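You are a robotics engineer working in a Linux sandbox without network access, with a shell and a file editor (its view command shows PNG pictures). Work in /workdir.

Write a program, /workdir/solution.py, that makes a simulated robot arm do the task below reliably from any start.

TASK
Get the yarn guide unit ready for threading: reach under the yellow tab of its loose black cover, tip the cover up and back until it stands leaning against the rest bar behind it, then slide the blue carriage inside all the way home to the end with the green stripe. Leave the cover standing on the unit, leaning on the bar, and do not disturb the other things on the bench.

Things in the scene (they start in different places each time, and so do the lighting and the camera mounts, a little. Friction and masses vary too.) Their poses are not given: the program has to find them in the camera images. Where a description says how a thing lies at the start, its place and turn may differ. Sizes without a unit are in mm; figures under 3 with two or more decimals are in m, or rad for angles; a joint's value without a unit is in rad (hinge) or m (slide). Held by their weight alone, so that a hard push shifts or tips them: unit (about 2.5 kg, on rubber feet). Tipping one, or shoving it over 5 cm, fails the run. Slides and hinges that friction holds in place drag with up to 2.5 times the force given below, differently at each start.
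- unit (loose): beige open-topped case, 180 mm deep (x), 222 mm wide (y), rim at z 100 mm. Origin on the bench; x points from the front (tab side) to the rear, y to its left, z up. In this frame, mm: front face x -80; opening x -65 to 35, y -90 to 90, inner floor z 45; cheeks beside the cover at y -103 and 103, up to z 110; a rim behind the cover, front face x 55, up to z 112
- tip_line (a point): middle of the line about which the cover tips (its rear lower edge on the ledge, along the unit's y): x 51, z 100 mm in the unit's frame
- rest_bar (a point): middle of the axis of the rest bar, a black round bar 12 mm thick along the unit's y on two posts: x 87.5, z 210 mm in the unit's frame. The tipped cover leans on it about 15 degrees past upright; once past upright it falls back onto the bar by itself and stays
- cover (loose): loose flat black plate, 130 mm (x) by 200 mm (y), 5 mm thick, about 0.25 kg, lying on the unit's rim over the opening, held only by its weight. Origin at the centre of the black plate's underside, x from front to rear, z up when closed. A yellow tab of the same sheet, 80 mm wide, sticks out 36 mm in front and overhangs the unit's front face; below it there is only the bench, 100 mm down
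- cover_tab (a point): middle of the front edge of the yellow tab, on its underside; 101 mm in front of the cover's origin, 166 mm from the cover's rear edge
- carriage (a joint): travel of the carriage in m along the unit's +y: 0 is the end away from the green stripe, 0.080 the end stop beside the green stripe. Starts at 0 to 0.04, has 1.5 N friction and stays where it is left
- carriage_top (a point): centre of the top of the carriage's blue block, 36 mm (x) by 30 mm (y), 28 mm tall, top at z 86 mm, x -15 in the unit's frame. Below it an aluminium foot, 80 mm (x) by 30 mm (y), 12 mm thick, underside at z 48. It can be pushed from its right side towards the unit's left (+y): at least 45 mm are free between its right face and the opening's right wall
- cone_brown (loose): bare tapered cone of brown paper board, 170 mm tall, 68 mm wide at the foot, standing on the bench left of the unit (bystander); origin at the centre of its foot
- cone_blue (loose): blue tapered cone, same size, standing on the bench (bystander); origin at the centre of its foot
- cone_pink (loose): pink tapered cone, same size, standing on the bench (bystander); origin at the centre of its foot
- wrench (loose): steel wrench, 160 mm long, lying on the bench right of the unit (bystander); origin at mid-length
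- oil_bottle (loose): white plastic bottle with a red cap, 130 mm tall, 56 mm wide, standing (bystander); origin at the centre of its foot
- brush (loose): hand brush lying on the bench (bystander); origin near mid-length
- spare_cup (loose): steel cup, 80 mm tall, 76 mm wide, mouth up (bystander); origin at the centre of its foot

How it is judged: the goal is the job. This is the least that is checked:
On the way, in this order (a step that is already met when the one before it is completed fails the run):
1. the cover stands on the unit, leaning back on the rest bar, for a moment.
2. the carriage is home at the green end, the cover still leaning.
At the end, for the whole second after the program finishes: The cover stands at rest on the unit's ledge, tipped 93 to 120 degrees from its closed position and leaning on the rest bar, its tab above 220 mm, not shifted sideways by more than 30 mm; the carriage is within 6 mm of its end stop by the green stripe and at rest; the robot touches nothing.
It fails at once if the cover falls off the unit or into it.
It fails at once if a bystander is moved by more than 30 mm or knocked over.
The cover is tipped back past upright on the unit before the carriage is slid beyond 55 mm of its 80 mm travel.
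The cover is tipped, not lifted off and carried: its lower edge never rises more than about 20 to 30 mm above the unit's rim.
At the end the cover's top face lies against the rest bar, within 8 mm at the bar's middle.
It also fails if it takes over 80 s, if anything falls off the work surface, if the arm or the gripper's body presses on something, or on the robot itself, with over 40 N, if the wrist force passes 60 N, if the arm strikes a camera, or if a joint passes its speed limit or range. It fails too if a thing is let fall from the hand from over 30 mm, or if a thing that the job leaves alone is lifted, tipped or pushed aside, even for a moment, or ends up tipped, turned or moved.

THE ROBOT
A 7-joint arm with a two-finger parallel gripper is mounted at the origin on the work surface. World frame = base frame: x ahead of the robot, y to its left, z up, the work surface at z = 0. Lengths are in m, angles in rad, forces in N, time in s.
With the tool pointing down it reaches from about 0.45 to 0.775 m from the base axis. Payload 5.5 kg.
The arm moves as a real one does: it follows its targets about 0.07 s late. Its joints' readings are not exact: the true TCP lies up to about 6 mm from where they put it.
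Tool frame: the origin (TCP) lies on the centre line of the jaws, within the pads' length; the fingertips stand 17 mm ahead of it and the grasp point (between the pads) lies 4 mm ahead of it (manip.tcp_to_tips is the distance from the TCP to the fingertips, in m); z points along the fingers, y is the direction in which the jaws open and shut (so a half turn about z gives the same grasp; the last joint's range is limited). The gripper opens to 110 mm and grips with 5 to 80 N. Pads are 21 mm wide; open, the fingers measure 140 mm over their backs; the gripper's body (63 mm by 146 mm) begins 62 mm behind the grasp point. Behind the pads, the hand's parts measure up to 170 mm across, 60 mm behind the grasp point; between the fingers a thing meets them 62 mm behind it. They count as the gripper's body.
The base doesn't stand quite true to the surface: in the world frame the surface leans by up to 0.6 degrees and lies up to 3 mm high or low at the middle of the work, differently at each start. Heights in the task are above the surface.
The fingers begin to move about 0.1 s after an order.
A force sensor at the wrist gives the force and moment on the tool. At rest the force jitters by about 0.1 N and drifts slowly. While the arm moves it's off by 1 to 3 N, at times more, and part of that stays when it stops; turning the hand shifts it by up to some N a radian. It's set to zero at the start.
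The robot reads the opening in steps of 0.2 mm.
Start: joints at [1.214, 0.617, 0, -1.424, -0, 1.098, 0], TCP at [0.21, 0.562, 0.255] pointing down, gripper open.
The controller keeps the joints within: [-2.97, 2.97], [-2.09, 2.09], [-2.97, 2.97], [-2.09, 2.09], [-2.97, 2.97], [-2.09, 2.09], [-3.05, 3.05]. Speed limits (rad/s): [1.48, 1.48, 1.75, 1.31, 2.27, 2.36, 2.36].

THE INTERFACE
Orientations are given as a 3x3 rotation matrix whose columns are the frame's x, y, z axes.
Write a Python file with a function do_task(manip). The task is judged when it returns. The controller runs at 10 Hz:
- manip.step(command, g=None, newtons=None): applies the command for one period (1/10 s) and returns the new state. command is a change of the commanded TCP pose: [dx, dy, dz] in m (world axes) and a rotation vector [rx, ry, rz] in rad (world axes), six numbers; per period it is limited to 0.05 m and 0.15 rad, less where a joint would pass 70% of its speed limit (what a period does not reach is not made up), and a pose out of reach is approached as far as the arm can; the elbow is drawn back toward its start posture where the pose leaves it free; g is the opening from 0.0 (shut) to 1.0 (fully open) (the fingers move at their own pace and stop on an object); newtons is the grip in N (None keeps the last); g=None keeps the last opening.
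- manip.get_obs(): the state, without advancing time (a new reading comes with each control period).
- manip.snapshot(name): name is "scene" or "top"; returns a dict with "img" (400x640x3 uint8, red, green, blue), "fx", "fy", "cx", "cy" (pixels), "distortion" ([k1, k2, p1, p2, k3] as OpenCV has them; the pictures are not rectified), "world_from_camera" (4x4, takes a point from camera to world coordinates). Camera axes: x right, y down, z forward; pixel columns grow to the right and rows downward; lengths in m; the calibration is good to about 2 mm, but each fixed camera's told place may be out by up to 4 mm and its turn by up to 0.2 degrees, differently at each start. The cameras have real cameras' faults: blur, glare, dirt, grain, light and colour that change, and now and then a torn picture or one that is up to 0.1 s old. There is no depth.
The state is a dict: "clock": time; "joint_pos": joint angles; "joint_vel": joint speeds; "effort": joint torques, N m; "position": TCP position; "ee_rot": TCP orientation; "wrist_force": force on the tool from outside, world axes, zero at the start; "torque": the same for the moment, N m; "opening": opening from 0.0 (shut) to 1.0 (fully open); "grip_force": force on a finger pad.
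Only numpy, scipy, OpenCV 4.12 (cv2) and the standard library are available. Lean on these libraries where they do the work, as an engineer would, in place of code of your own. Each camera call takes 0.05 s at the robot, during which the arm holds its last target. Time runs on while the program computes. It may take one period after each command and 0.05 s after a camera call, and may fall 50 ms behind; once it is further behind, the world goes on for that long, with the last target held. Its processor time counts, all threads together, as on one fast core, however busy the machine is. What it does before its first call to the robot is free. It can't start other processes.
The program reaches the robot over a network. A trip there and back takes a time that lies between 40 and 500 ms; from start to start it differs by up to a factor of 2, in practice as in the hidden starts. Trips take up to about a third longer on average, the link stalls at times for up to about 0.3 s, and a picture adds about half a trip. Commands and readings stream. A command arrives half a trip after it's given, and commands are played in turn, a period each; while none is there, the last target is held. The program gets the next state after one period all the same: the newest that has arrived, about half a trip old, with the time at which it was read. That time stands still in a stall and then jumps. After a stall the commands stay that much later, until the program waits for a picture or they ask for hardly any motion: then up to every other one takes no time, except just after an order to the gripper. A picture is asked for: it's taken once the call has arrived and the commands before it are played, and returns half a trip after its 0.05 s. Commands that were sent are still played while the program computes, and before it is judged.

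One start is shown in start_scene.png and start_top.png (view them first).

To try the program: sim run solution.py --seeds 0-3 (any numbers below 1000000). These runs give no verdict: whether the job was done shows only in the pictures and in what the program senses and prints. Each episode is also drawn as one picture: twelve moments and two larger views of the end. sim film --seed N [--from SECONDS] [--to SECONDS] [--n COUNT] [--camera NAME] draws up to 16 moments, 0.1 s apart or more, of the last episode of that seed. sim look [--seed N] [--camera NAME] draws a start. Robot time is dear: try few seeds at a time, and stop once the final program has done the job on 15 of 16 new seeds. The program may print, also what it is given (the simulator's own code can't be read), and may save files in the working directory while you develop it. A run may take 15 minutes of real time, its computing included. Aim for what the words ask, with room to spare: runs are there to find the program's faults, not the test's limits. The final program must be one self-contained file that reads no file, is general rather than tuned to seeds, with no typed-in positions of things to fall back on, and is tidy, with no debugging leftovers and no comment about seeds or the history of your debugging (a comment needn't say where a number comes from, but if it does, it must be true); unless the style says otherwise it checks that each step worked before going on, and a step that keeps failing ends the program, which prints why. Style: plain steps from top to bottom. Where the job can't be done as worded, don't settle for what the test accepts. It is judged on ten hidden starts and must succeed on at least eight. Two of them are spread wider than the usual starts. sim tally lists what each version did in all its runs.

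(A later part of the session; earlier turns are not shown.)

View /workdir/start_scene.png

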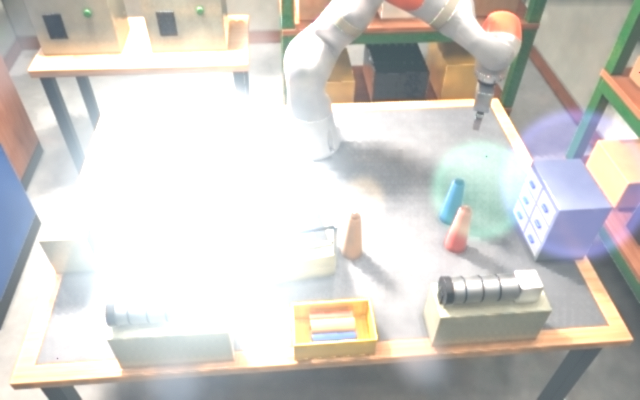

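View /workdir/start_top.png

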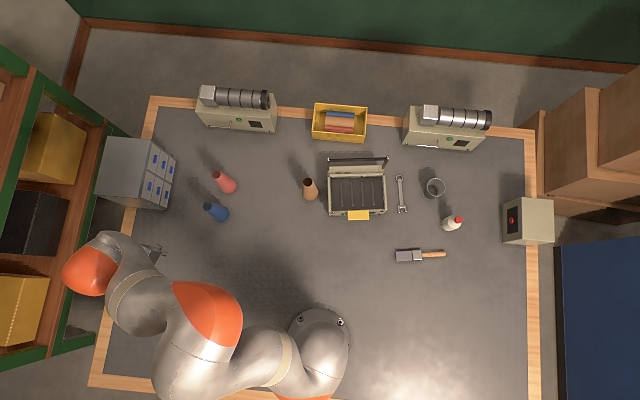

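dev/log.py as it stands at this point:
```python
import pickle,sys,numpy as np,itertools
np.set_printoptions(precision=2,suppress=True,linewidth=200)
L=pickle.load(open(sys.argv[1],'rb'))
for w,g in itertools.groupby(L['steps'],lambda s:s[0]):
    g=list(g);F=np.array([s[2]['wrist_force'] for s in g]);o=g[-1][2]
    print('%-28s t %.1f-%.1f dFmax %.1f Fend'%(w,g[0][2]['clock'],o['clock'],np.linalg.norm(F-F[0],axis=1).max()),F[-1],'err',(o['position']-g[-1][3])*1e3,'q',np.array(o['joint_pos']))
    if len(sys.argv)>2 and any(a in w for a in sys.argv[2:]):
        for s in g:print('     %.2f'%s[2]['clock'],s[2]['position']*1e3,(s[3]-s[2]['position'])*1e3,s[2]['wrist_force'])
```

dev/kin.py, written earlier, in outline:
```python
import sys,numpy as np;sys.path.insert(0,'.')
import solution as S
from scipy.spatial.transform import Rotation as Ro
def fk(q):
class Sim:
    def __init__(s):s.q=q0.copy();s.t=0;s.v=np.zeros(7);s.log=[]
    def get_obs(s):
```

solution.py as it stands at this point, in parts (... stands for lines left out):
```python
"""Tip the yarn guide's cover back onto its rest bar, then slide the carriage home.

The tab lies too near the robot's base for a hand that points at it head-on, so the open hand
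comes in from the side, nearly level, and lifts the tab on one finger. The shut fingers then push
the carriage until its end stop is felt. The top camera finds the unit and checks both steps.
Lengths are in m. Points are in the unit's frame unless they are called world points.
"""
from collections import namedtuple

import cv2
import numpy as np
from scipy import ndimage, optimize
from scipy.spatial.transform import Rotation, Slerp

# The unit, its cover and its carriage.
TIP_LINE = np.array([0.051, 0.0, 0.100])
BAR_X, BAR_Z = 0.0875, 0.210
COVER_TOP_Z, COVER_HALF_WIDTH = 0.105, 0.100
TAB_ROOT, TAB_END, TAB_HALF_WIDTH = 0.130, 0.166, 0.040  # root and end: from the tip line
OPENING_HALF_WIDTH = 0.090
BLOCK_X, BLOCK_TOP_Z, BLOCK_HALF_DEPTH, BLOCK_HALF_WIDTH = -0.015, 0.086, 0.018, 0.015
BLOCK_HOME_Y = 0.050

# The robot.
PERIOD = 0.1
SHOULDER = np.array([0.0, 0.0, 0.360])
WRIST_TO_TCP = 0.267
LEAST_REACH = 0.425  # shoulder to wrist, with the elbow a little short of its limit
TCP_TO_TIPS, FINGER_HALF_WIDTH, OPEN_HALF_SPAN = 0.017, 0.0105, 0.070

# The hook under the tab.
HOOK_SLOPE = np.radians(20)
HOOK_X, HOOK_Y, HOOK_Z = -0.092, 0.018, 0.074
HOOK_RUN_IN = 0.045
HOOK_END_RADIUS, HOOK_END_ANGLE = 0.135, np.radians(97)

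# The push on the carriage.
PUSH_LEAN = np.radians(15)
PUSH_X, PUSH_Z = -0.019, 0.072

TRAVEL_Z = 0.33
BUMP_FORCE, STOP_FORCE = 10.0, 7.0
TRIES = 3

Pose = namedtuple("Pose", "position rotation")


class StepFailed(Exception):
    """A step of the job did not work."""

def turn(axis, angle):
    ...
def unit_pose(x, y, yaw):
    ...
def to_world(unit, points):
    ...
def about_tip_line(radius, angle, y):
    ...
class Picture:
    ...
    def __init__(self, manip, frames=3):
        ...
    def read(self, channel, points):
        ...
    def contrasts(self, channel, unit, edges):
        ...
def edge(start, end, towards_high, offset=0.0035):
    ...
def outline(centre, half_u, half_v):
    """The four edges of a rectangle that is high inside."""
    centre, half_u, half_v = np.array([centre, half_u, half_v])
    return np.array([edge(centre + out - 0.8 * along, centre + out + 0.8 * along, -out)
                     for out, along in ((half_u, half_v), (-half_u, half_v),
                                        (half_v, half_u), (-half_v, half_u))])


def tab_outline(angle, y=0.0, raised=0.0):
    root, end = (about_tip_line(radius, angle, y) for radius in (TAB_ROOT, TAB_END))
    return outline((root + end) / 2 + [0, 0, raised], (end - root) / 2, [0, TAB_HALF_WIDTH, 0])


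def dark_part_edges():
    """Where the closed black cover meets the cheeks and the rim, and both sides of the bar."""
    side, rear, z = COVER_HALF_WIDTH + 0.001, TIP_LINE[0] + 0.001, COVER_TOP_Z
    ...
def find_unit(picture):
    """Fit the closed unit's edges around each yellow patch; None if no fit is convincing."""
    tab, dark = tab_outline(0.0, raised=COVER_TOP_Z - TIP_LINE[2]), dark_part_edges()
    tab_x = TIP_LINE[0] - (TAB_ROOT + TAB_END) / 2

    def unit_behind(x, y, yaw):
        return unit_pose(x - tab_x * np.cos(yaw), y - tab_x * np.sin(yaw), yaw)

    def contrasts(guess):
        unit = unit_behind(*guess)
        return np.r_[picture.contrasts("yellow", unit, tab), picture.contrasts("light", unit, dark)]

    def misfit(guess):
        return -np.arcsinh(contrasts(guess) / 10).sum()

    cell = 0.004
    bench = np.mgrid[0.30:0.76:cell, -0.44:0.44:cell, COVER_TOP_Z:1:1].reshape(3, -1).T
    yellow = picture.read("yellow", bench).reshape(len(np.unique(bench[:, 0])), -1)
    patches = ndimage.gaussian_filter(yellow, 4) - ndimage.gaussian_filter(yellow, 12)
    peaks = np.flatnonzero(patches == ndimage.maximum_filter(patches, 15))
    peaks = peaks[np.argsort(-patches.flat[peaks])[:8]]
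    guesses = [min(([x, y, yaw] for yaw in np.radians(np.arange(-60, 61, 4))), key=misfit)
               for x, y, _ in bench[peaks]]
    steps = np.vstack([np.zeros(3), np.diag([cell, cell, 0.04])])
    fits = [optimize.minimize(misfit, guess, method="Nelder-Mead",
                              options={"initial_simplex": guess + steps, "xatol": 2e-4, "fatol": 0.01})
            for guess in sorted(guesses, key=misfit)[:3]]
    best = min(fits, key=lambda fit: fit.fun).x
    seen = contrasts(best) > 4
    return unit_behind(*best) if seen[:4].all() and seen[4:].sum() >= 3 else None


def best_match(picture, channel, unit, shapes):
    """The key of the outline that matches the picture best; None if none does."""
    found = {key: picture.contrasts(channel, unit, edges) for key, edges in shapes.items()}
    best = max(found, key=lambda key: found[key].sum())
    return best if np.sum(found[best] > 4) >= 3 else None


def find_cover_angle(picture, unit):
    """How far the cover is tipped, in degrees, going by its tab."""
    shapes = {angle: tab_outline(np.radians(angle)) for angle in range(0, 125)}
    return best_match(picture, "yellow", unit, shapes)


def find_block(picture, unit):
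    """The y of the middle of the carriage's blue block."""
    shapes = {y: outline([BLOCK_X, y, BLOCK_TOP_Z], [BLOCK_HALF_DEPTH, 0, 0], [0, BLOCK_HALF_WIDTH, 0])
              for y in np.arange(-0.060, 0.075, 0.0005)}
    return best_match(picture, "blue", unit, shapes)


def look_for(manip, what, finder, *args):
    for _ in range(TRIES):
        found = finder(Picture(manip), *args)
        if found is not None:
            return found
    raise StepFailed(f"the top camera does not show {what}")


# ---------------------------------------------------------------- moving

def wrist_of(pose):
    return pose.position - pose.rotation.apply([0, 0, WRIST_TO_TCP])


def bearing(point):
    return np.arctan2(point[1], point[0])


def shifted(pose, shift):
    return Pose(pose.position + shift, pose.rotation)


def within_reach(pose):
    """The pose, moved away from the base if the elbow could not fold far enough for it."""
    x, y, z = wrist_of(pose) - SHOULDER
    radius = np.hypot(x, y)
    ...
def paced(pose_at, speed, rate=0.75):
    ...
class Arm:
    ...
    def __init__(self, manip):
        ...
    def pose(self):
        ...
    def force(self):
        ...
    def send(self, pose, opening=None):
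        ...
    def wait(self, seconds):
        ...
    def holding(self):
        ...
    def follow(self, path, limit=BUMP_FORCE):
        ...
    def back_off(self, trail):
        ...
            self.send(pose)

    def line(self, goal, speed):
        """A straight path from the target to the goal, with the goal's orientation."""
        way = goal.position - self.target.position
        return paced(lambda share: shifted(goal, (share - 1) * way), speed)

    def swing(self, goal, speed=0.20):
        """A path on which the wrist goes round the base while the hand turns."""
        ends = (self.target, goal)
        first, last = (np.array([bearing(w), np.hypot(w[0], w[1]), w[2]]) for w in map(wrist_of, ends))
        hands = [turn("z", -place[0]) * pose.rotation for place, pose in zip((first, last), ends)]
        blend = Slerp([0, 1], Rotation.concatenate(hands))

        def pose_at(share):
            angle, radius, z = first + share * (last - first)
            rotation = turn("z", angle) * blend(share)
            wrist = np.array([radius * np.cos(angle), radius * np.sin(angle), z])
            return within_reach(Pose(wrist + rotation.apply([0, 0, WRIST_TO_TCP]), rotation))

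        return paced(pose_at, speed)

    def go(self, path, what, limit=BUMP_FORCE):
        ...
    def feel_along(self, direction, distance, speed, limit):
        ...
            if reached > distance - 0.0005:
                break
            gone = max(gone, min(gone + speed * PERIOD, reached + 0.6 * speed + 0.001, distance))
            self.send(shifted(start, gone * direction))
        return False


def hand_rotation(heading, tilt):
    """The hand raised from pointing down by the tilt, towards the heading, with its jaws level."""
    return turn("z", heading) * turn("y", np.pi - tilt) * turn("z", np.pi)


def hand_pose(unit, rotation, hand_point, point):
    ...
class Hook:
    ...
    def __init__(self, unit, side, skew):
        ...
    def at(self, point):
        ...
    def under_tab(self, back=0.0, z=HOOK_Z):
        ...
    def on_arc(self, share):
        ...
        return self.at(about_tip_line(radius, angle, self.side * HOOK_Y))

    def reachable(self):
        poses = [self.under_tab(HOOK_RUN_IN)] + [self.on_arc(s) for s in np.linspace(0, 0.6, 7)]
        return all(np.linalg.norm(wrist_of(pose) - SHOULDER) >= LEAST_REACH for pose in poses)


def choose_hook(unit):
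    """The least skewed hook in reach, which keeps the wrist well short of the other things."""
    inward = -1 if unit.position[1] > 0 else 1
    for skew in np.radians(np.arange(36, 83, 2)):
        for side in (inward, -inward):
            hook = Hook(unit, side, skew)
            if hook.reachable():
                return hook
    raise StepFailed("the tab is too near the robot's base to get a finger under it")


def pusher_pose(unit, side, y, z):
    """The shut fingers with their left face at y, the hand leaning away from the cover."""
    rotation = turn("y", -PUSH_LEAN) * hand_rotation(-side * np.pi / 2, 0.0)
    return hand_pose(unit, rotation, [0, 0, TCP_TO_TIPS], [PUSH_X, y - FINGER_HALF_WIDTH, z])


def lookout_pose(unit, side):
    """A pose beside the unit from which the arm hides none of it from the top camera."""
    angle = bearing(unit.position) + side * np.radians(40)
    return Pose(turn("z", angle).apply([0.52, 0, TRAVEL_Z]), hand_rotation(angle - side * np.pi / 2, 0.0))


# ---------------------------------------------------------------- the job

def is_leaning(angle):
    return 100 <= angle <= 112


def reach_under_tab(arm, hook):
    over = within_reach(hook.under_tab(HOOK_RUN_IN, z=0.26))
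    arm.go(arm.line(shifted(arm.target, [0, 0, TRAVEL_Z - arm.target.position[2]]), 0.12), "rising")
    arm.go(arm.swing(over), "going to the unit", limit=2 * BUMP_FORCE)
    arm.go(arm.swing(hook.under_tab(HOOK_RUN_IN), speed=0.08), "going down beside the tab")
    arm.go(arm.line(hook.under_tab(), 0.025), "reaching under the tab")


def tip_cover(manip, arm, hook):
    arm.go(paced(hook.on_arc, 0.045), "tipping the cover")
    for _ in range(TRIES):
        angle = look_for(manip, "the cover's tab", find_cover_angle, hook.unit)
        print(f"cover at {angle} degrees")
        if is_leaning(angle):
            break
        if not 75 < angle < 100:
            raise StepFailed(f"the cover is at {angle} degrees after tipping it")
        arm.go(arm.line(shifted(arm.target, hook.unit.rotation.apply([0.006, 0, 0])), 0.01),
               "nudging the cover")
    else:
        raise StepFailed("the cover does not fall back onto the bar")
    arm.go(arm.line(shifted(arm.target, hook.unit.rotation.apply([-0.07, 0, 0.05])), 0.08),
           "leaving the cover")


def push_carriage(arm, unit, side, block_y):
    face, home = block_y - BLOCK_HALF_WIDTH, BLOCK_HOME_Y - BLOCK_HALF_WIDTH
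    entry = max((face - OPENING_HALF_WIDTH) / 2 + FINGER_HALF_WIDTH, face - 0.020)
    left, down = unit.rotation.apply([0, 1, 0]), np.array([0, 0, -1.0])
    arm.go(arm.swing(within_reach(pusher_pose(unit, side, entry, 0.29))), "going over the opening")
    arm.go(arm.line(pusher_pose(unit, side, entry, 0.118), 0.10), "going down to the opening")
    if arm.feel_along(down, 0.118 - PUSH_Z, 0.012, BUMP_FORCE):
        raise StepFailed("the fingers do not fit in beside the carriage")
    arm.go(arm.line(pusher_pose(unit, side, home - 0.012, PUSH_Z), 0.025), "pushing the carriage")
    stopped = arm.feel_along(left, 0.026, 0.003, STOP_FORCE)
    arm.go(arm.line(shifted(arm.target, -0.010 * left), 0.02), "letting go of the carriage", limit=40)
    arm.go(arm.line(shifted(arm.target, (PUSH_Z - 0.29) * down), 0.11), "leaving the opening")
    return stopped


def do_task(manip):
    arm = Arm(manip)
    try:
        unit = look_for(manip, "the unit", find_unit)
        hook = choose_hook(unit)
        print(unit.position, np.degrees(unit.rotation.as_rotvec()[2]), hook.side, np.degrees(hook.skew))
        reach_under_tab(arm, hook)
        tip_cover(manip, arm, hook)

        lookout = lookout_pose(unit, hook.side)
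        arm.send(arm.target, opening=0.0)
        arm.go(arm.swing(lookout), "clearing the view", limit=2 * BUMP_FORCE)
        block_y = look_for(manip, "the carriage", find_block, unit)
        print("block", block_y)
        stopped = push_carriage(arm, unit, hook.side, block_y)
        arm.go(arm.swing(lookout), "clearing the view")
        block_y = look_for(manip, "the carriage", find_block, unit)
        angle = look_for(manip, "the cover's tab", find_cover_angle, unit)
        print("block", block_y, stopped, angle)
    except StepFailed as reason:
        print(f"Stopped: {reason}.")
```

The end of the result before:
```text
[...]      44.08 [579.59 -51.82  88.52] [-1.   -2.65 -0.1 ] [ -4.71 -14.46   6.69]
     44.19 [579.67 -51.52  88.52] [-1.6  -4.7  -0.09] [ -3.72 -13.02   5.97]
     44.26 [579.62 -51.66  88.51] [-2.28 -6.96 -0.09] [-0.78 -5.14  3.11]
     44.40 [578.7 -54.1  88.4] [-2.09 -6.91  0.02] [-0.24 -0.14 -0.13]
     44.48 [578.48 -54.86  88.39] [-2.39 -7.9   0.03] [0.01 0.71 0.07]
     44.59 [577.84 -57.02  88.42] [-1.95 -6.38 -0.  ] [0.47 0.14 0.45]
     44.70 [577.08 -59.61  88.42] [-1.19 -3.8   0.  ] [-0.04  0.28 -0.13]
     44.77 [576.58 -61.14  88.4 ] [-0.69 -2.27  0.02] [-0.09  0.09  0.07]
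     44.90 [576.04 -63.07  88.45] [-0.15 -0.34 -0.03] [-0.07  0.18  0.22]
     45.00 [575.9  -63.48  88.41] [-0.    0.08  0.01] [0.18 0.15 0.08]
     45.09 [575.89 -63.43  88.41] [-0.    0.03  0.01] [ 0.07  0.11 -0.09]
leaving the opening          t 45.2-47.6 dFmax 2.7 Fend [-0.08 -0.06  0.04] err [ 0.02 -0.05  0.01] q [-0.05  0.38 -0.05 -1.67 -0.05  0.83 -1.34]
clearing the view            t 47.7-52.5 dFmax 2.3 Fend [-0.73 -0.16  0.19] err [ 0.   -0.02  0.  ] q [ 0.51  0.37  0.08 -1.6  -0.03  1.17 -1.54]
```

```bash
cd /workdir; sim film --seed 0 --from 11 --to 20 --n 9 --camera top; cat > dev/shots.py <<'E'
import sys,pickle,numpy as np,cv2,itertools;sys.path.insert(0,'.')
import solution as S
class M:
    def __init__(s,l):s.l=l;s.i=0
    def snapshot(s,n):s.i+=1;return s.l[(s.i-1)%len(s.l)]
rows=[]
for f in sys.argv[1:]:
    L=pickle.load(open(f,'rb'));G=[[s for _,s in g] for _,g in itertools.groupby(L['shots'],lambda s:s[0])]
    u=S.find_unit(S.Picture(M(G[0])));c=G[0][0];T=np.linalg.inv(c['world_from_camera']);p=T[:3,:3]@(u.position+[0,0,.14])+T[:3,3]
    x,y=int(p[0]/p[2]*c['fx']+c['cx']),int(p[1]/p[2]*c['fy']+c['cy'])
    r=[cv2.resize(np.median([k['img'] for k in g[:3]],0).astype(np.uint8)[y-50:y+50,x-50:x+50,::-1],None,fx=4,fy=4,interpolation=cv2.INTER_CUBIC) for g in G[:3]+G[-1:]]
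    rows.append(np.hstack(r+[r[0]*0]*(4-len(r))))
    for g in G[1:]:
        P=S.Picture(M(g));a=S.find_cover_angle(P,u);b=S.find_block(P,u)
        print(f,a,a is not None and P.contrasts('yellow',u,S.tab_outline(np.radians(a))).round(),b and round(b,4),b is not None and P.contrasts('blue',u,S.outline([S.BLOCK_X,b,.086],[.018,0,0],[0,.015,0])).round())
cv2.imwrite('/tmp/s.png',np.vstack(rows))
E
python3 dev/shots.py data/r_23561736.pkl; ls pics | grep film
```

View /tmp/s.png

```text
picture: /workdir/pics/part_0_0.png
data/r_23561736.pkl 105 [41. 34. 57. 63.] -0.008 [31.  5. 23. 16.]
data/r_23561736.pkl 105 [22. 17. 28. 37.] -0.0085 [40. 33. 39. 37.]
data/r_23561736.pkl 105 [22. 17. 28. 37.] 0.0495 [30. 28. 26. 30.]
film_9_0.png
```

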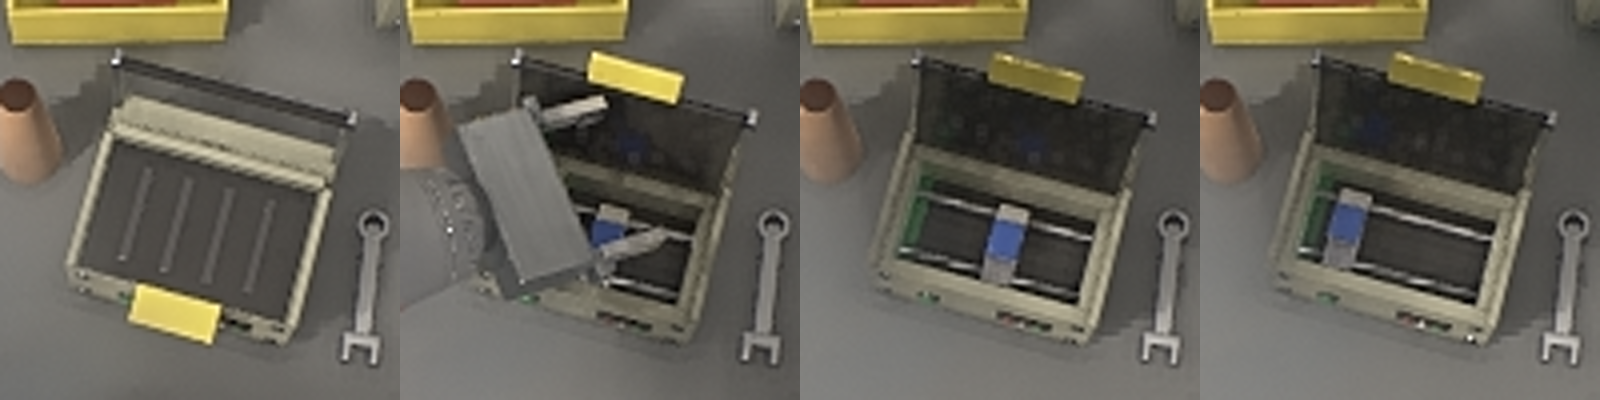

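View /workdir/pics/part_0_0.png

```bash
cd /workdir; python3 dev/log.py data/r_23561736.pkl tipping pushing | head -110 | cut -c1-110
```

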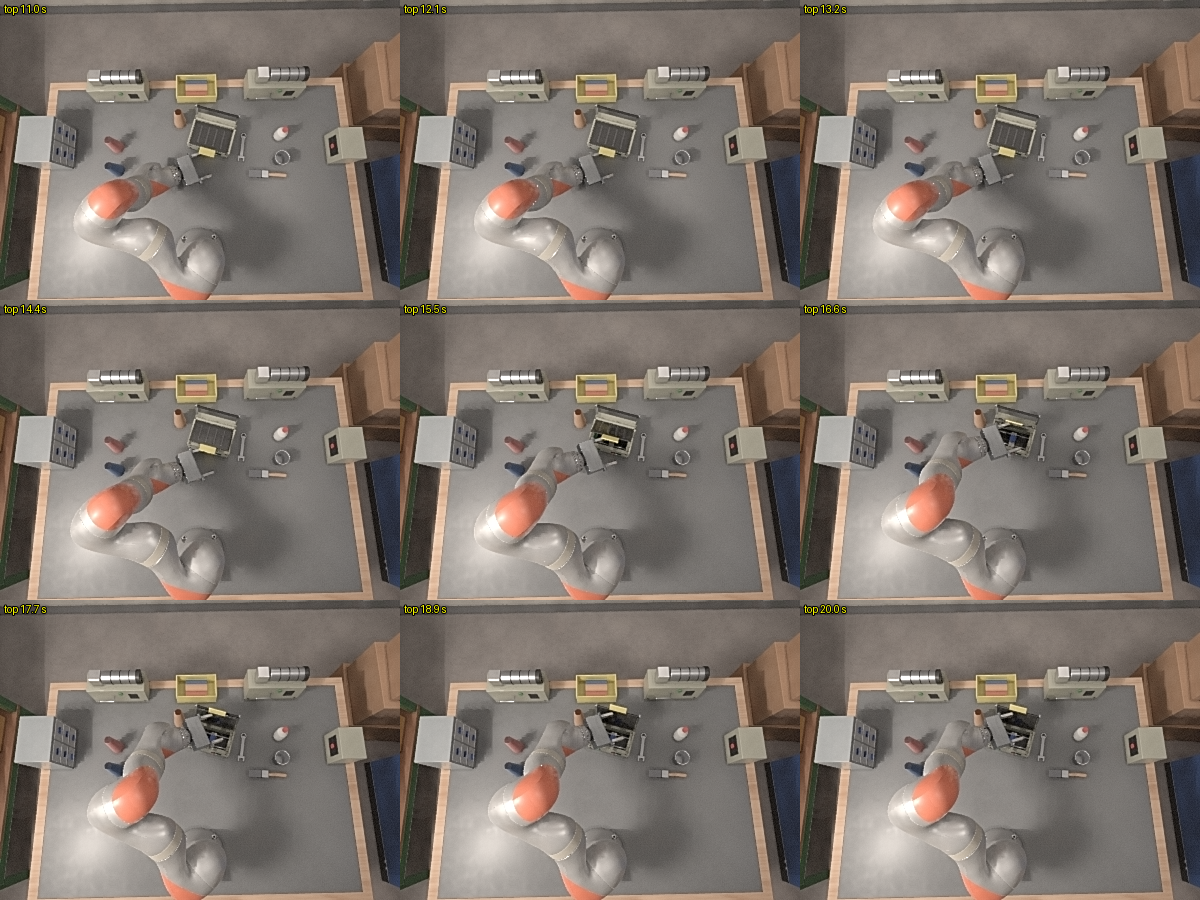

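```text
rising                       t 1.5-2.6 dFmax 2.7 Fend [-0.12  0.17 -0.08] err [ 0.01 -0.02 -0.01] q [ 1.21  0.
going to the unit            t 2.7-6.2 dFmax 2.4 Fend [-0.47 -0.48 -0.85] err [ 0.02 -0.02 -0.  ] q [ 0.96  0.
going down beside the tab    t 6.3-9.4 dFmax 1.3 Fend [-0.53 -0.74 -0.51] err [-0.    0.   -0.03] q [ 0.97  1.
reaching under the tab       t 9.6-12.1 dFmax 0.7 Fend [-0.33 -0.67 -0.77] err [-0.01 -0.04 -0.03] q [ 0.95  1
tipping the cover            t 12.3-18.5 dFmax 2.6 Fend [-0.4  -0.76 -0.72] err [-0.03 -0.07 -0.02] q [ 0.73  
     12.26 [441.46 -38.75  69.92] [-0.03  0.01  0.22] [-0.3  -0.51 -0.83]
     12.33 [441.46 -38.78  69.94] [-0.1   0.05  0.77] [-0.27 -0.49 -0.74]
     12.46 [441.46 -38.77  69.96] [-0.23  0.09  1.7 ] [-0.54 -0.5  -0.95]
     12.55 [441.41 -38.76  70.11] [-0.34  0.12  2.89] [-0.37 -0.5  -0.79]
     12.60 [441.38 -38.78  70.31] [-0.5  0.2  4.4] [-0.13 -0.43 -0.73]
     12.74 [441.26 -38.75  71.44] [-0.57  0.23  5.35] [-0.38 -0.67 -0.76]
     12.85 [441.1  -38.65  72.77] [-0.61  0.2   6.46] [-0.54 -0.59 -0.85]
     12.96 [440.9  -38.61  74.57] [-0.6   0.21  7.47] [-0.27 -0.77 -0.66]
     13.04 [440.73 -38.55  76.26] [-0.57  0.2   8.94] [-0.23 -0.79 -0.72]
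     13.12 [440.59 -38.49  78.18] [-0.51  0.15 10.51] [-0.45 -0.75 -0.63]
     13.21 [440.4  -38.44  80.36] [-0.32  0.1  12.15] [-0.24 -0.84 -0.81]
     13.35 [440.2  -38.38  84.65] [-0.01  0.01 12.  ] [-0.21 -0.67 -0.76]
     13.43 [440.1  -38.36  87.18] [ 0.34 -0.09 13.91] [-0.36 -0.35 -0.67]
     13.54 [440.09 -38.33  91.48] [ 0.76 -0.24 14.33] [-0.27 -0.59 -2.54]
     13.64 [440.19 -38.33  95.52] [ 1.26 -0.42 15.25] [-0.4  -1.01 -2.74]
     13.76 [440.44 -38.43 100.64] [ 1.81 -0.56 15.33] [-0.23 -0.97 -2.4 ]
     13.82 [440.68 -38.52 103.74] [ 2.61 -0.79 17.64] [-0.71 -0.96 -2.41]
     13.95 [441.36 -38.7  109.84] [ 3.22 -0.99 17.11] [-1.16 -0.75 -2.17]
     14.06 [442.21 -38.94 115.43] [ 3.92 -1.23 17.24] [-0.77 -0.1  -2.18]
     14.12 [442.85 -39.17 118.99] [ 5.13 -1.55 19.5 ] [-0.77 -0.32 -2.24]
     14.25 [444.36 -39.65 125.92] [ 5.77 -1.73 18.48] [-0.74 -0.5  -2.35]
     14.36 [446.01 -40.1  132.06] [ 6.57 -2.02 18.27] [-0.87 -0.61 -2.39]
     14.43 [447.36 -40.49 136.41] [ 8.01 -2.47 19.85] [-0.88 -0.42 -2.87]
     14.54 [449.65 -41.17 142.81] [ 8.8  -2.73 19.34] [-0.86 -0.53 -2.3 ]
     14.66 [452.4  -42.01 149.69] [ 9.46 -2.92 18.27] [-1.21 -0.48 -2.33]
     14.76 [455.14 -42.86 155.6 ] [10.43 -3.19 18.05] [-0.9  -0.41 -2.07]
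     14.85 [457.92 -43.72 161.03] [11.66 -3.54 18.16] [-2.15 -0.37 -1.95]
     14.93 [460.37 -44.48 165.42] [13.49 -4.08 19.13] [-2.23 -1.01 -1.84]
     15.05 [464.86 -45.89 172.58] [13.55 -4.05 17.11] [-2.57 -1.15 -1.06]
     15.16 [469.2  -47.15 178.6 ] [13.99 -4.24 15.98] [-2.81 -0.27 -1.43]
     15.26 [473.42 -48.5  183.98] [14.76 -4.4  15.22] [-2.5  -0.3  -1.33]
     15.34 [477.19 -49.59 188.32] [16.16 -4.87 15.21] [-2.63 -0.31 -1.41]
     15.42 [480.74 -50.66 192.04] [17.94 -5.41 15.51] [-2.44 -0.46 -0.52]
     15.55 [487.28 -52.65 198.32] [16.83 -5.07 12.93] [-2.23 -0.75 -1.02]
     15.65 [492.41 -54.21 202.7 ] [17.23 -5.18 11.92] [-1.59 -0.88 -0.78]
     15.75 [497.71 -55.82 206.81] [17.5  -5.26 10.84] [-1.43 -0.51 -0.65]
     15.85 [503.15 -57.46 210.56] [17.64 -5.31  9.79] [-1.71 -0.22 -0.49]
     15.96 [509.12 -59.26 214.26] [17.23 -5.19  8.46] [-1.56 -0.25 -0.64]
     16.06 [514.67 -60.97 217.32] [17.18 -5.15  7.45] [-1.11 -0.65 -0.34]
     16.14 [519.34 -62.35 219.62] [17.92 -5.41  6.89] [-1.13 -0.34 -0.47]
     16.26 [525.82 -64.37 222.46] [16.72 -4.98  5.49] [-1.15 -0.67 -0.55]
     16.32 [529.03 -65.26 223.71] [18.64 -5.65  5.42] [-1.19 -0.43 -0.41]
     16.40 [533.6  -66.7  225.33] [19.03 -5.71  4.73] [-1.66 -0.96 -0.29]
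     16.56 [542.04 -69.21 227.78] [15.33 -4.64  2.97] [-1.22 -0.71 -0.49]
     16.65 [546.79 -70.62 228.9 ] [15.11 -4.6   2.33] [-0.83 -0.67 -0.34]
     16.73 [550.51 -71.8  229.63] [15.66 -4.71  1.92] [-0.77 -0.06 -0.63]
     16.86 [556.93 -73.7  230.65] [13.26 -4.02  1.05] [-0.37 -0.85 -0.33]
     16.94 [560.72 -74.9  231.11] [13.19 -3.96  0.62] [-0.6  -0.94 -0.77]
     17.05 [565.42 -76.3  231.48] [11.93 -3.59  0.18] [-0.21 -0.96 -0.39]
     17.16 [569.79 -77.63 231.66] [10.7  -3.22 -0.15] [-0.55 -0.43 -0.4 ]
     17.25 [573.26 -78.64 231.71] [10.05 -3.06 -0.4 ] [-0.62 -0.71 -0.61]
     17.32 [575.88 -79.47 231.67] [ 9.93 -2.99 -0.59] [-0.63 -0.59 -0.92]
     17.44 [579.66 -80.64 231.53] [ 8.34 -2.48 -0.7 ] [-0.64 -0.86 -1.06]
     17.55 [582.81 -81.58 231.34] [ 7.04 -2.1  -0.75] [-0.28 -0.4  -1.23]
     17.64 [585.17 -82.31 231.15] [ 6.2  -1.82 -0.77] [-0.09 -0.49 -1.02]
     17.75 [587.61 -83.02 230.86] [ 4.94 -1.48 -0.66] [-0.49 -0.59 -0.83]
     17.84 [589.39 -83.53 230.65] [ 4.01 -1.22 -0.6 ] [-0.28 -0.46 -0.7 ]
     17.95 [591.08 -84.1  230.41] [ 2.82 -0.81 -0.44] [-0.38 -0.3  -0.56]
     18.06 [592.42 -84.49 230.23] [ 1.66 -0.47 -0.29] [-0.28 -0.69 -0.83]
     18.14 [593.18 -84.7  230.1 ] [ 0.89 -0.26 -0.16] [-0.49 -0.76 -0.58]
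     18.23 [593.69 -84.87 230.01] [ 0.38 -0.09 -0.07] [-0.46 -0.95 -0.79]
     18.32 [593.98 -84.95 229.94] [ 0.09 -0.   -0.  ] [-0.38 -0.82 -0.75]
     18.38 [594.07 -84.95 229.92] [ 0.   -0.01  0.02] [-0.47 -0.63 -0.71]
     18.54 [594.04 -85.03 229.92] [0.03 0.07 0.02] [-0.4  -0.76 -0.72]
leaving the cover            t 19.7-22.4 dFmax 1.1 Fend [-0.39 -0.48 -0.62] err [-0.   -0.02 -0.01] q [ 0.85  
                             t 22.5-22.5 dFmax 0.0 Fend [-0.3  -0.48 -0.79] err [-0.02 -0.04 -0.03] q [ 0.85  
clearing the view            t 22.6-25.0 dFmax 3.0 Fend [-0.87 -0.01  0.11] err [-0.01 -0.01 -0.03] q [ 0.58  
going over the opening       t 26.4-31.5 dFmax 4.8 Fend [-0.01  0.13  0.2 ] err [ 0.01 -0.05 -0.01] q [-0.12  
going down to the opening    t 31.5-34.0 dFmax 1.3 Fend [-0.19  0.2   0.16] err [ 0.04 -0.03  0.03] q [-0.16  
feel                         t 34.2-38.4 dFmax 0.4 Fend [ 0.02 -0.04  0.1 ] err [-0.02 -0.03  0.13] q [-0.18  
pushing the carriage         t 38.5-41.6 dFmax 4.3 Fend [ 0.14 -2.52  2.41] err [ 0.13 -0.22  0.11] q [-0.01  
     38.50 [ 558.59 -120.54   88.4 ] [0.08 0.23 0.02] [0.18 0.09 0.15]
     38.59 [ 558.6  -120.54   88.41] [0.26 0.88 0.01] [ 0.27 -0.01  0.29]
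     38.68 [ 558.59 -120.54   88.38] [0.59 1.93 0.04] [0.22 0.08 0.15]
     38.80 [ 558.69 -120.39   88.44] [ 0.93  3.25 -0.02] [0.1  0.01 0.29]
     38.81 [ 558.64 -120.36   88.4 ] [1.55 5.06 0.02] [0.01 0.01 0.08]
     38.96 [ 558.94 -119.42   88.42] [1.91 6.34 0.01] [0.34 0.28 0.16]
     39.09 [ 559.44 -117.78   88.42] [2.18 7.24 0.  ] [-0.09  0.4   0.16]
     39.17 [ 559.82 -116.56   88.43] [ 2.66  8.86 -0.01] [-0.38  0.41  0.03]
     39.30 [ 560.59 -113.86   88.38] [2.83 9.25 0.04] [-0.14 -0.01  0.03]
     39.38 [ 561.18 -112.05   88.4 ] [ 3.24 10.74  0.02] [-0.09  0.2   0.25]
     39.48 [ 562.02 -109.17   88.38] [ 3.45 11.34  0.04] [-0.37  0.1   0.16]
     39.60 [ 563.03 -105.84   88.41] [ 3.53 11.61  0.01] [-1.12 -2.39  1.2 ]
     39.67 [ 563.7  -103.74   88.42] [ 3.97 13.19 -0.  ] [-1.29 -2.53  1.5 ]
     39.77 [ 564.84 -100.07   88.44] [ 3.95 13.22 -0.01] [-1.54 -2.63  2.03]
     39.90 [566.15 -95.7   88.44] [ 3.75 12.52 -0.02] [-1.06 -2.41  2.63]
     39.98 [566.99 -92.95  88.45] [ 4.01 13.37 -0.03] [-1.57 -2.38  2.56]
     40.08 [568.24 -88.97  88.49] [ 3.81 12.87 -0.07] [-1.77 -2.61  2.87]
     40.19 [569.43 -84.95  88.46] [ 3.62 12.16 -0.04] [-0.99 -2.51  3.11]
     40.28 [570.46 -81.66  88.47] [ 3.53 11.96 -0.05] [-1.17 -2.03  3.21]
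     40.33 [571.   -79.82  88.48] [ 3.84 12.96 -0.06] [-0.9  -2.35  2.51]
     40.48 [572.58 -74.72  88.49] [ 3.03 10.4  -0.07] [-0.69 -2.77  3.1 ]
     40.57 [573.4  -72.05  88.5 ] [ 2.88  9.93 -0.08] [-0.77 -2.5   2.72]
     40.68 [574.46 -68.54  88.5 ] [ 2.38  8.28 -0.08] [-0.47 -3.07  2.85]
     40.76 [575.07 -66.51  88.48] [ 2.22  7.71 -0.06] [-0.65 -2.44  3.03]
     40.89 [576.04 -63.29  88.48] [ 1.57  5.55 -0.06] [-0.83 -2.34  3.03]
     40.98 [576.64 -61.44  88.5 ] [ 1.17  4.35 -0.08] [-0.69 -2.75  2.52]
     41.09 [577.16 -59.64  88.5 ] [ 0.71  2.76 -0.08] [-0.67 -2.72  3.18]
     41.17 [577.43 -58.68  88.47] [ 0.44  1.8  -0.05] [-0.54 -2.44  2.66]
     41.26 [577.71 -57.78  88.48] [ 0.16  0.9  -0.06] [-0.29 -2.47  2.77]
     41.38 [577.9  -57.25  88.5 ] [-0.03  0.37 -0.08] [-0.55 -2.47  2.82]
     41.48 [577.98 -57.16  88.53] [-0.11  0.28 -0.11] [-0.04 -2.49  2.74]
     41.60 [577.99 -57.1   88.53] [-0.13  0.22 -0.11] [ 0.14 -2.52  2.41]
feel                         t 41.7-43.9 dFmax 9.5 Fend [ -3.47 -10.96   5.57] err [0.74 1.9  0.08] q [-0.01  
letting go of the carriage   t 44.1-45.1 dFmax 17.2 Fend [ 0.07  0.11 -0.09] err [ 0.   -0.03 -0.01] q [-0.04
```

```bash
cd /workdir; python3 - <<'E'
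s=open('solution.py').read()
def rep(a,b):
    global s
    assert a in s,a
    s=s.replace(a,b)
def between(a,b,new):
    global s
    i=s.index(a);j=s.index(b,i) if b else len(s)
    s=s[:i]+new+s[j:]
rep('''PUSH_LEAN = np.radians(15)
PUSH_X, PUSH_Z = -0.019, 0.072

TRAVEL_Z = 0.33
BUMP_FORCE, STOP_FORCE = 10.0, 7.0
TRIES = 3
''','''PUSH_LEAN = np.radians(12)
PUSH_X, PUSH_Z = -0.019, 0.072
ENTRY_Z, CLEAR_Z = 0.112, 0.290  # fingertips just above the rim, and above the leaning cover
STOP_MARGIN = 0.015  # how far the end stop may be from where it is expected

TRAVEL_Z = 0.33
TOUCH_FORCE, BUMP_FORCE = 5.0, 15.0  # N
LEAST_CONTRAST = 4.0  # grey levels across an edge that counts as seen
TRIES = 3
''')
rep("seen = contrasts(best) > 4","seen = contrasts(best) > LEAST_CONTRAST")
between("def best_match(","def look_for(",'''def find_cover_angle(picture, unit):
    """How far the cover is tipped, in degrees; None if it can't be made out.

    The tab may stand before something yellow, so the black plate's edge beside it counts too.
    """
    def contrasts(degrees):
        angle = np.radians(degrees)
        outward = about_tip_line(1, angle, 0) - TIP_LINE
        shoulders = np.array([edge(about_tip_line(TAB_ROOT, angle, s * (TAB_HALF_WIDTH + 0.008)),
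                                   about_tip_line(TAB_ROOT, angle, s * (COVER_HALF_WIDTH - 0.008)),
                                   outward, offset=0.005) for s in (1, -1)])
        return np.r_[picture.contrasts("yellow", unit, tab_outline(angle)),
                     picture.contrasts("light", unit, shoulders)]

    def match(degrees):
        root, *others = np.maximum(contrasts(degrees), 0)
        return root * sum(others)

    best = max(range(125), key=match)
    seen = contrasts(best) > LEAST_CONTRAST
    return best if seen[0] and seen.sum() >= 3 else None


def find_block(picture, unit):
    """The y of the middle of the carriage's blue block; None if it can't be made out."""
    def contrasts(y):
        return picture.contrasts("blue", unit, outline(
            [BLOCK_X, y, BLOCK_TOP_Z], [BLOCK_HALF_DEPTH, 0, 0], [0, BLOCK_HALF_WIDTH, 0]))

    best = max(np.arange(-0.060, 0.075, 0.0005), key=lambda y: contrasts(y).sum())
    return best if np.sum(contrasts(best) > LEAST_CONTRAST) >= 3 else None


''')
rep('''def tab_outline(angle, y=0.0, raised=0.0):
    root, end = (about_tip_line(radius, angle, y) for radius in (TAB_ROOT, TAB_END))
    return outline((root + end) / 2 + [0, 0, raised], (end - root) / 2, [0, TAB_HALF_WIDTH, 0])''',
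'''def tab_outline(angle, raised=0.0):
    """The edges of the tab on a cover tipped by this angle; the first one is at its root."""
    root, end = (about_tip_line(radius, angle, 0) for radius in (TAB_ROOT, TAB_END))
    return outline((root + end) / 2 + [0, 0, raised], (root - end) / 2, [0, TAB_HALF_WIDTH, 0])''')
between("    def send(","    def line(",'''    def send(self, pose):
        command = np.r_[pose.position - self.target.position,
                        (pose.rotation * self.target.rotation.inv()).as_rotvec()]
        self.state = self.manip.step(command)
        self.target = pose

    def set_opening(self, opening):
        self.state = self.manip.step(np.zeros(6), g=opening)

    def check_opening(self, opening):
        if abs(self.state["opening"] - opening) > 0.05:
            raise StepFailed("the fingers did not move as ordered")

    def has_arrived(self):
        pose = self.pose()
        return (np.linalg.norm(pose.position - self.target.position) < 0.001
                and (pose.rotation * self.target.rotation.inv()).magnitude() < 0.01)

    def holding(self):
        """Yield the target until the arm is there, or for longer than any delay of the link."""
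        for _ in range(round(2.0 / PERIOD)):
            yield self.target
            if self.has_arrived() and np.abs(self.state["joint_vel"]).max() < 0.02:
                return

    def follow(self, path, limit=BUMP_FORCE):
        """Run along a path and come to rest. On a bump, back off along it and return False."""
        free, trail = self.force(), [self.target]
        for pose in chain(path, self.holding()):
            self.send(pose)
            trail.append(pose)
            if np.linalg.norm(self.force() - free) > limit:
                here = self.pose().position
                nearest = np.argmin([np.linalg.norm(past.position - here) for past in trail])
                self.back_off(trail[max(nearest - 3, 0)])
                return False
        return True

    def back_off(self, pose):
        for step in chain([pose], self.holding()):
            self.send(step)

''')
rep("from collections import namedtuple\n","from collections import namedtuple\nfrom itertools import chain\n")
rep("speed=0.20","speed=0.25")
between("    def go(","def hand_rotation",'''    def go(self, path, what):
        """Run along a free path, make up what the arm fell short of, and check that it arrived."""
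        goal = path[-1]
        for _ in range(TRIES):
            if not self.follow(path):
                raise StepFailed(f"the hand bumped into something while {what}")
            if self.has_arrived():
                return
            self.target = self.pose()
            path = self.line(goal, 0.05)
        raise StepFailed(f"the arm fell short of its goal while {what}")

    def feel_along(self, direction, distance, speed):
        """Creep on; on touching something firm, back off a little and return True.

        The target is kept just ahead of the last reading, which bounds the force if the link stalls.
        """
        start, free = self.target, self.force()
        lead, sent = 0.001 + 0.5 * speed, 0.0
        for _ in range(round(2 * distance / speed / PERIOD)):
            reached = (self.pose().position - start.position) @ direction
            if (free - self.force()) @ direction > TOUCH_FORCE:
                self.back_off(shifted(start, (reached - 0.003) * direction))
                return True
            if reached > distance - 0.0005:
                return False
            sent = max(sent, min(sent + speed * PERIOD, reached + lead, distance))
            self.send(shifted(start, sent * direction))
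        raise StepFailed("the arm does not follow its commands")


''')
rep('''        """A straight path from the target to the goal, with the goal's orientation."""
        way = goal.position - self.target.position
        return paced(lambda share: shifted(goal, (share - 1) * way), speed)
''','''        """A straight path from the target to the goal."""
        start = self.target
        blend = Slerp([0, 1], Rotation.concatenate([start.rotation, goal.rotation]))
        return paced(lambda share: Pose(start.position + share * (goal.position - start.position),
                                        blend(share)), speed)

    def line_by(self, shift, speed):
        return self.line(shifted(self.target, shift), speed)
''')
between("def choose_hook(","def pusher_pose",'''def choose_hook(unit):
    """A hook in reach that is little skewed and keeps the wrist near the bench's clear middle."""
    def cost(hook):
        return hook.skew + 2.0 * abs(wrist_of(hook.under_tab(HOOK_RUN_IN))[1])

    hooks = [Hook(unit, side, skew) for side in (1, -1) for skew in np.radians(np.arange(36, 83, 2))]
    for hook in sorted(hooks, key=cost):
        if hook.reachable():
            return hook
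    raise StepFailed("the tab is too near the robot's base to get a finger under it")


''')
between("def is_leaning(",None,'''def reach_under_tab(arm, hook):
    """Bring a finger under the tab. Returns the hook, set back if it met the unit's front."""
    arm.set_opening(1.0)
    arm.go(arm.line_by([0, 0, TRAVEL_Z - arm.target.position[2]], 0.12), "rising")
    arm.go(arm.swing(within_reach(hook.under_tab(HOOK_RUN_IN, z=0.26))), "going to the unit")
    arm.check_opening(1.0)
    for _ in range(TRIES):
        arm.go(arm.swing(hook.under_tab(HOOK_RUN_IN), speed=0.08), "going down beside the tab")
        if arm.follow(arm.line(hook.under_tab(), 0.025), TOUCH_FORCE):
            return hook
        hook = Hook(shifted(hook.unit, hook.unit.rotation.apply([-0.008, 0, 0])), hook.side, hook.skew)
    raise StepFailed("something is in the way under the tab")


def tip_cover(manip, arm, hook, unit):
    """Lift the tab until the cover is past upright and falls back onto the bar, then withdraw."""
    arm.go(paced(hook.on_arc, 0.045), "tipping the cover")
    for _ in range(TRIES):
        angle = find_cover_angle(Picture(manip), unit)
        if angle is None or not 70 < angle < LEANING_ANGLES[0]:
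            break
        arm.go(arm.line_by(unit.rotation.apply([0.006, 0, 0]), 0.01), "nudging the cover")
    arm.go(arm.line_by(unit.rotation.apply([-0.06, 0, 0.05]), 0.08), "leaving the cover")


def open_cover(manip, arm):
    """Stand the cover against the bar. Returns the unit's pose and the side the arm is on."""
    for _ in range(2):
        unit = look_for(manip, "the closed unit", find_unit)
        hook = reach_under_tab(arm, choose_hook(unit))
        tip_cover(manip, arm, hook, unit)
        arm.go(arm.swing(lookout_pose(unit, hook.side)), "clearing the view")
        angle = look_for(manip, "the cover", find_cover_angle, unit)
        if LEANING_ANGLES[0] <= angle <= LEANING_ANGLES[1]:
            return unit, hook.side
    raise StepFailed(f"the cover is at {angle} degrees, not leaning on the bar")


def enter_beside_block(arm, unit, side, block_y):
    """Lower the shut fingers into the gap on the right of the block."""
    face = block_y - BLOCK_HALF_WIDTH
    entry = max((face - OPENING_HALF_WIDTH) / 2 + FINGER_HALF_WIDTH, face - 0.020)
    arm.set_opening(0.0)
    arm.go(arm.swing(within_reach(pusher_pose(unit, side, entry, CLEAR_Z))), "going over the opening")
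    arm.check_opening(0.0)
    for offset in (0.0, -0.007, 0.007):
        arm.go(arm.line(pusher_pose(unit, side, entry + offset, ENTRY_Z), 0.10), "nearing the opening")
        if not arm.feel_along(-UP, ENTRY_Z - PUSH_Z, 0.008):
            return
        arm.go(arm.line(pusher_pose(unit, side, entry + offset, ENTRY_Z), 0.05), "backing out")
    raise StepFailed("the fingers do not fit in beside the carriage")


def push_block(arm, unit, side):
    """Push the block to the left until the end stop is felt, then take the fingers out."""
    left = unit.rotation.apply([0, 1, 0])
    near_stop = pusher_pose(unit, side, BLOCK_HOME_Y - BLOCK_HALF_WIDTH - STOP_MARGIN, PUSH_Z)
    if arm.follow(arm.line(near_stop, 0.025)):
        arm.feel_along(left, 2 * STOP_MARGIN, 0.003)
    arm.go(arm.line_by(-0.008 * left, 0.02), "letting go of the carriage")
    arm.go(arm.line_by((CLEAR_Z - PUSH_Z) * UP, 0.12), "leaving the opening")


def slide_carriage_home(manip, arm, unit, side):
    block_y = look_for(manip, "the carriage", find_block, unit)
    for _ in range(2):
        enter_beside_block(arm, unit, side, block_y)
        push_block(arm, unit, side)
        arm.go(arm.swing(lookout_pose(unit, side)), "clearing the view")
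        block_y = look_for(manip, "the carriage", find_block, unit)
        if block_y > BLOCK_HOME_Y - 0.004:
            return block_y
    raise StepFailed(f"the carriage stays {1000 * (BLOCK_HOME_Y - block_y):.0f} mm short of home")


def do_task(manip):
    arm = Arm(manip)
    try:
        unit, side = open_cover(manip, arm)
        block_y = slide_carriage_home(manip, arm, unit, side)
        angle = look_for(manip, "the cover", find_cover_angle, unit)
        if not LEANING_ANGLES[0] <= angle <= LEANING_ANGLES[1]:
            raise StepFailed(f"the cover no longer leans on the bar: it is at {angle} degrees")
        print(f"Done: the cover leans at {angle} degrees and the carriage is seen "
              f"{1000 * (block_y - BLOCK_HOME_Y):+.1f} mm from home.")
    except StepFailed as reason:
        print(f"Stopped: {reason}.")
''')
rep("BLOCK_HOME_Y = 0.050\n","BLOCK_HOME_Y = 0.050\nLEANING_ANGLES = (100, 112)  # degrees from closed\n")
rep("TRAVEL_Z = 0.33\n","UP = np.array([0.0, 0.0, 1.0])\nTRAVEL_Z = 0.33\n")
open('solution.py','w').write(s)
E
cat > dev/kin3.py <<'E'
from kin import *
import kin
S.Picture=lambda m:None
S.find_cover_angle=lambda *a:105
st=Sim.step
def step(s,c,g=None):
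    if g is not None:s.g=g
    o=st(s,c);o['opening']=s.g;s.P.append((fk(s.q),s.q.copy()));return o
Sim.step=step
for x,y,yaw in [(.55,0,0),(.50,0,0),(.51,0,0),(.54,.2,-25),(.54,.2,-5),(.54,.2,10),(.55,.18,25),(.54,-.2,25),(.54,-.2,0),(.55,-.15,-30),(.66,0,10),(.66,.2,-30),(.5,.22,0)]:
    u=S.unit_pose(x,y,np.radians(yaw));m=Sim();m.P=[];b=iter([-.03,.05])
    S.look_for=lambda manip,what,f,*a:u if 'unit' in what else 105 if 'cover' in what else next(b)
    S.print=lambda *a:'Stop' in a[0] and print(*a)
    S.do_task(m)
    if not m.log:continue
    L=np.array(m.log);h=S.choose_hook(u)
    # spheres along the arm; clearance to a cone anywhere in its zone, the bottle anywhere in its zone, the brown cone's zone
    sp=[]
    for (p,R,J,P),q in m.P:
        sp+=[np.r_[P[3]+(P[5]-P[3])*t,.075] for t in np.linspace(0,.9,5)]+[np.r_[P[5],.09],np.r_[P[5]+R[:,2]*.09,.055]]
        sp+=[np.r_[p-R[:,2]*d+R[:,1]*e,.04] for d in(.08,.11) for e in(-.05,0,.05)]
    sp=np.array(sp)
    def cl(lo,hi,r,H,pts):
        dxy=np.linalg.norm(pts[:,:2]-np.clip(pts[:,:2],lo,hi),axis=1);return (np.hypot(np.maximum(dxy-r,0),np.maximum(pts[:,2]-H,0))-sp[:,3]).min()*1e3
    print((x,y,yaw),h.side,round(np.degrees(h.skew)),'t',round(m.t),'q',L[:,:7].max(0),'v %.2f'%L[:,7:14].max(),L[:,14:16].max(0),'cones %.0f bottle %.0f brown %.0f'%(cl([.37,.36],[.65,.55],.025,.17,sp),cl([.42,-.55],[.65,-.33],.03,.13,sp),cl([-.07,.17],[.07,.22],.025,.17,u.rotation.inv().apply(sp[:,:3]-u.position))))
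E
python3 dev/kin3.py; python3 dev/shots.py data/r_23561736.pkl
```

```text
(0.55, 0, 0) 1 74 t 43 q [0.41 0.55 0.17 0.98 0.31 0.65 0.62] v 0.40 [0.04 0.11] cones -27 bottle 194 brown 13
(0.5, 0, 0) 1 82 t 42 q [0.41 0.54 0.15 0.99 0.28 0.7  0.64] v 0.40 [0.04 0.12] cones -30 bottle 194 brown -3
(0.51, 0, 0) 1 80 t 43 q [0.41 0.54 0.16 0.97 0.28 0.69 0.63] v 0.41 [0.04 0.11] cones -28 bottle 194 brown 1
(0.54, 0.2, -25) 1 36 t 43 q [0.43 0.57 0.14 0.92 0.31 0.75 0.5 ] v 0.36 [0.03 0.12] cones -40 bottle 397 brown 66
(0.54, 0.2, -5) 1 36 t 43 q [0.46 0.54 0.16 0.98 0.42 0.63 0.5 ] v 0.49 [0.04 0.11] cones 1 bottle 394 brown 66
(0.54, 0.2, 10) -1 82 t 44 q [0.41 0.53 0.32 0.98 0.45 0.79 0.49] v 0.46 [0.04 0.12] cones 55 bottle 64 brown 66
(0.55, 0.18, 25) -1 60 t 44 q [0.41 0.53 0.32 0.98 0.48 0.79 0.41] v 0.41 [0.04 0.12] cones 76 bottle 37 brown 66
(0.54, -0.2, 25) -1 36 t 46 q [0.41 0.58 0.37 0.88 0.44 0.91 0.38] v 0.44 [0.03 0.12] cones 141 bottle -40 brown 66
(0.54, -0.2, 0) -1 44 t 45 q [0.41 0.55 0.37 0.98 0.53 0.84 0.38] v 0.40 [0.04 0.12] cones 145 bottle 2 brown 66
(0.55, -0.15, -30) 1 52 t 43 q [0.41 0.56 0.22 0.98 0.33 0.63 0.52] v 0.43 [0.04 0.11] cones 31 bottle 59 brown 54
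(0.66, 0, 10) -1 42 t 45 q [0.41 0.53 0.33 0.98 0.6  0.72 0.4 ] v 0.51 [0.04 0.12] cones 129 bottle 17 brown 66
(0.66, 0.2, -30) 1 36 t 44 q [0.41 0.63 0.15 0.77 0.28 0.77 0.5 ] v 0.35 [0.04 0.11] cones -90 bottle 399 brown 66
(0.5, 0.22, 0) 1 44 t 43 q [0.48 0.53 0.14 0.98 0.38 0.67 0.5 ] v 0.44 [0.04 0.12] cones 12 bottle 413 brown 66
data/r_23561736.pkl 104 [39. 34. 58. 63.] -0.008 [31.  5. 23. 16.]
data/r_23561736.pkl 105 [17. 22. 28. 37.] -0.0085 [40. 33. 39. 37.]
data/r_23561736.pkl 105 [17. 22. 28. 37.] 0.0495 [30. 28. 26. 30.]
```

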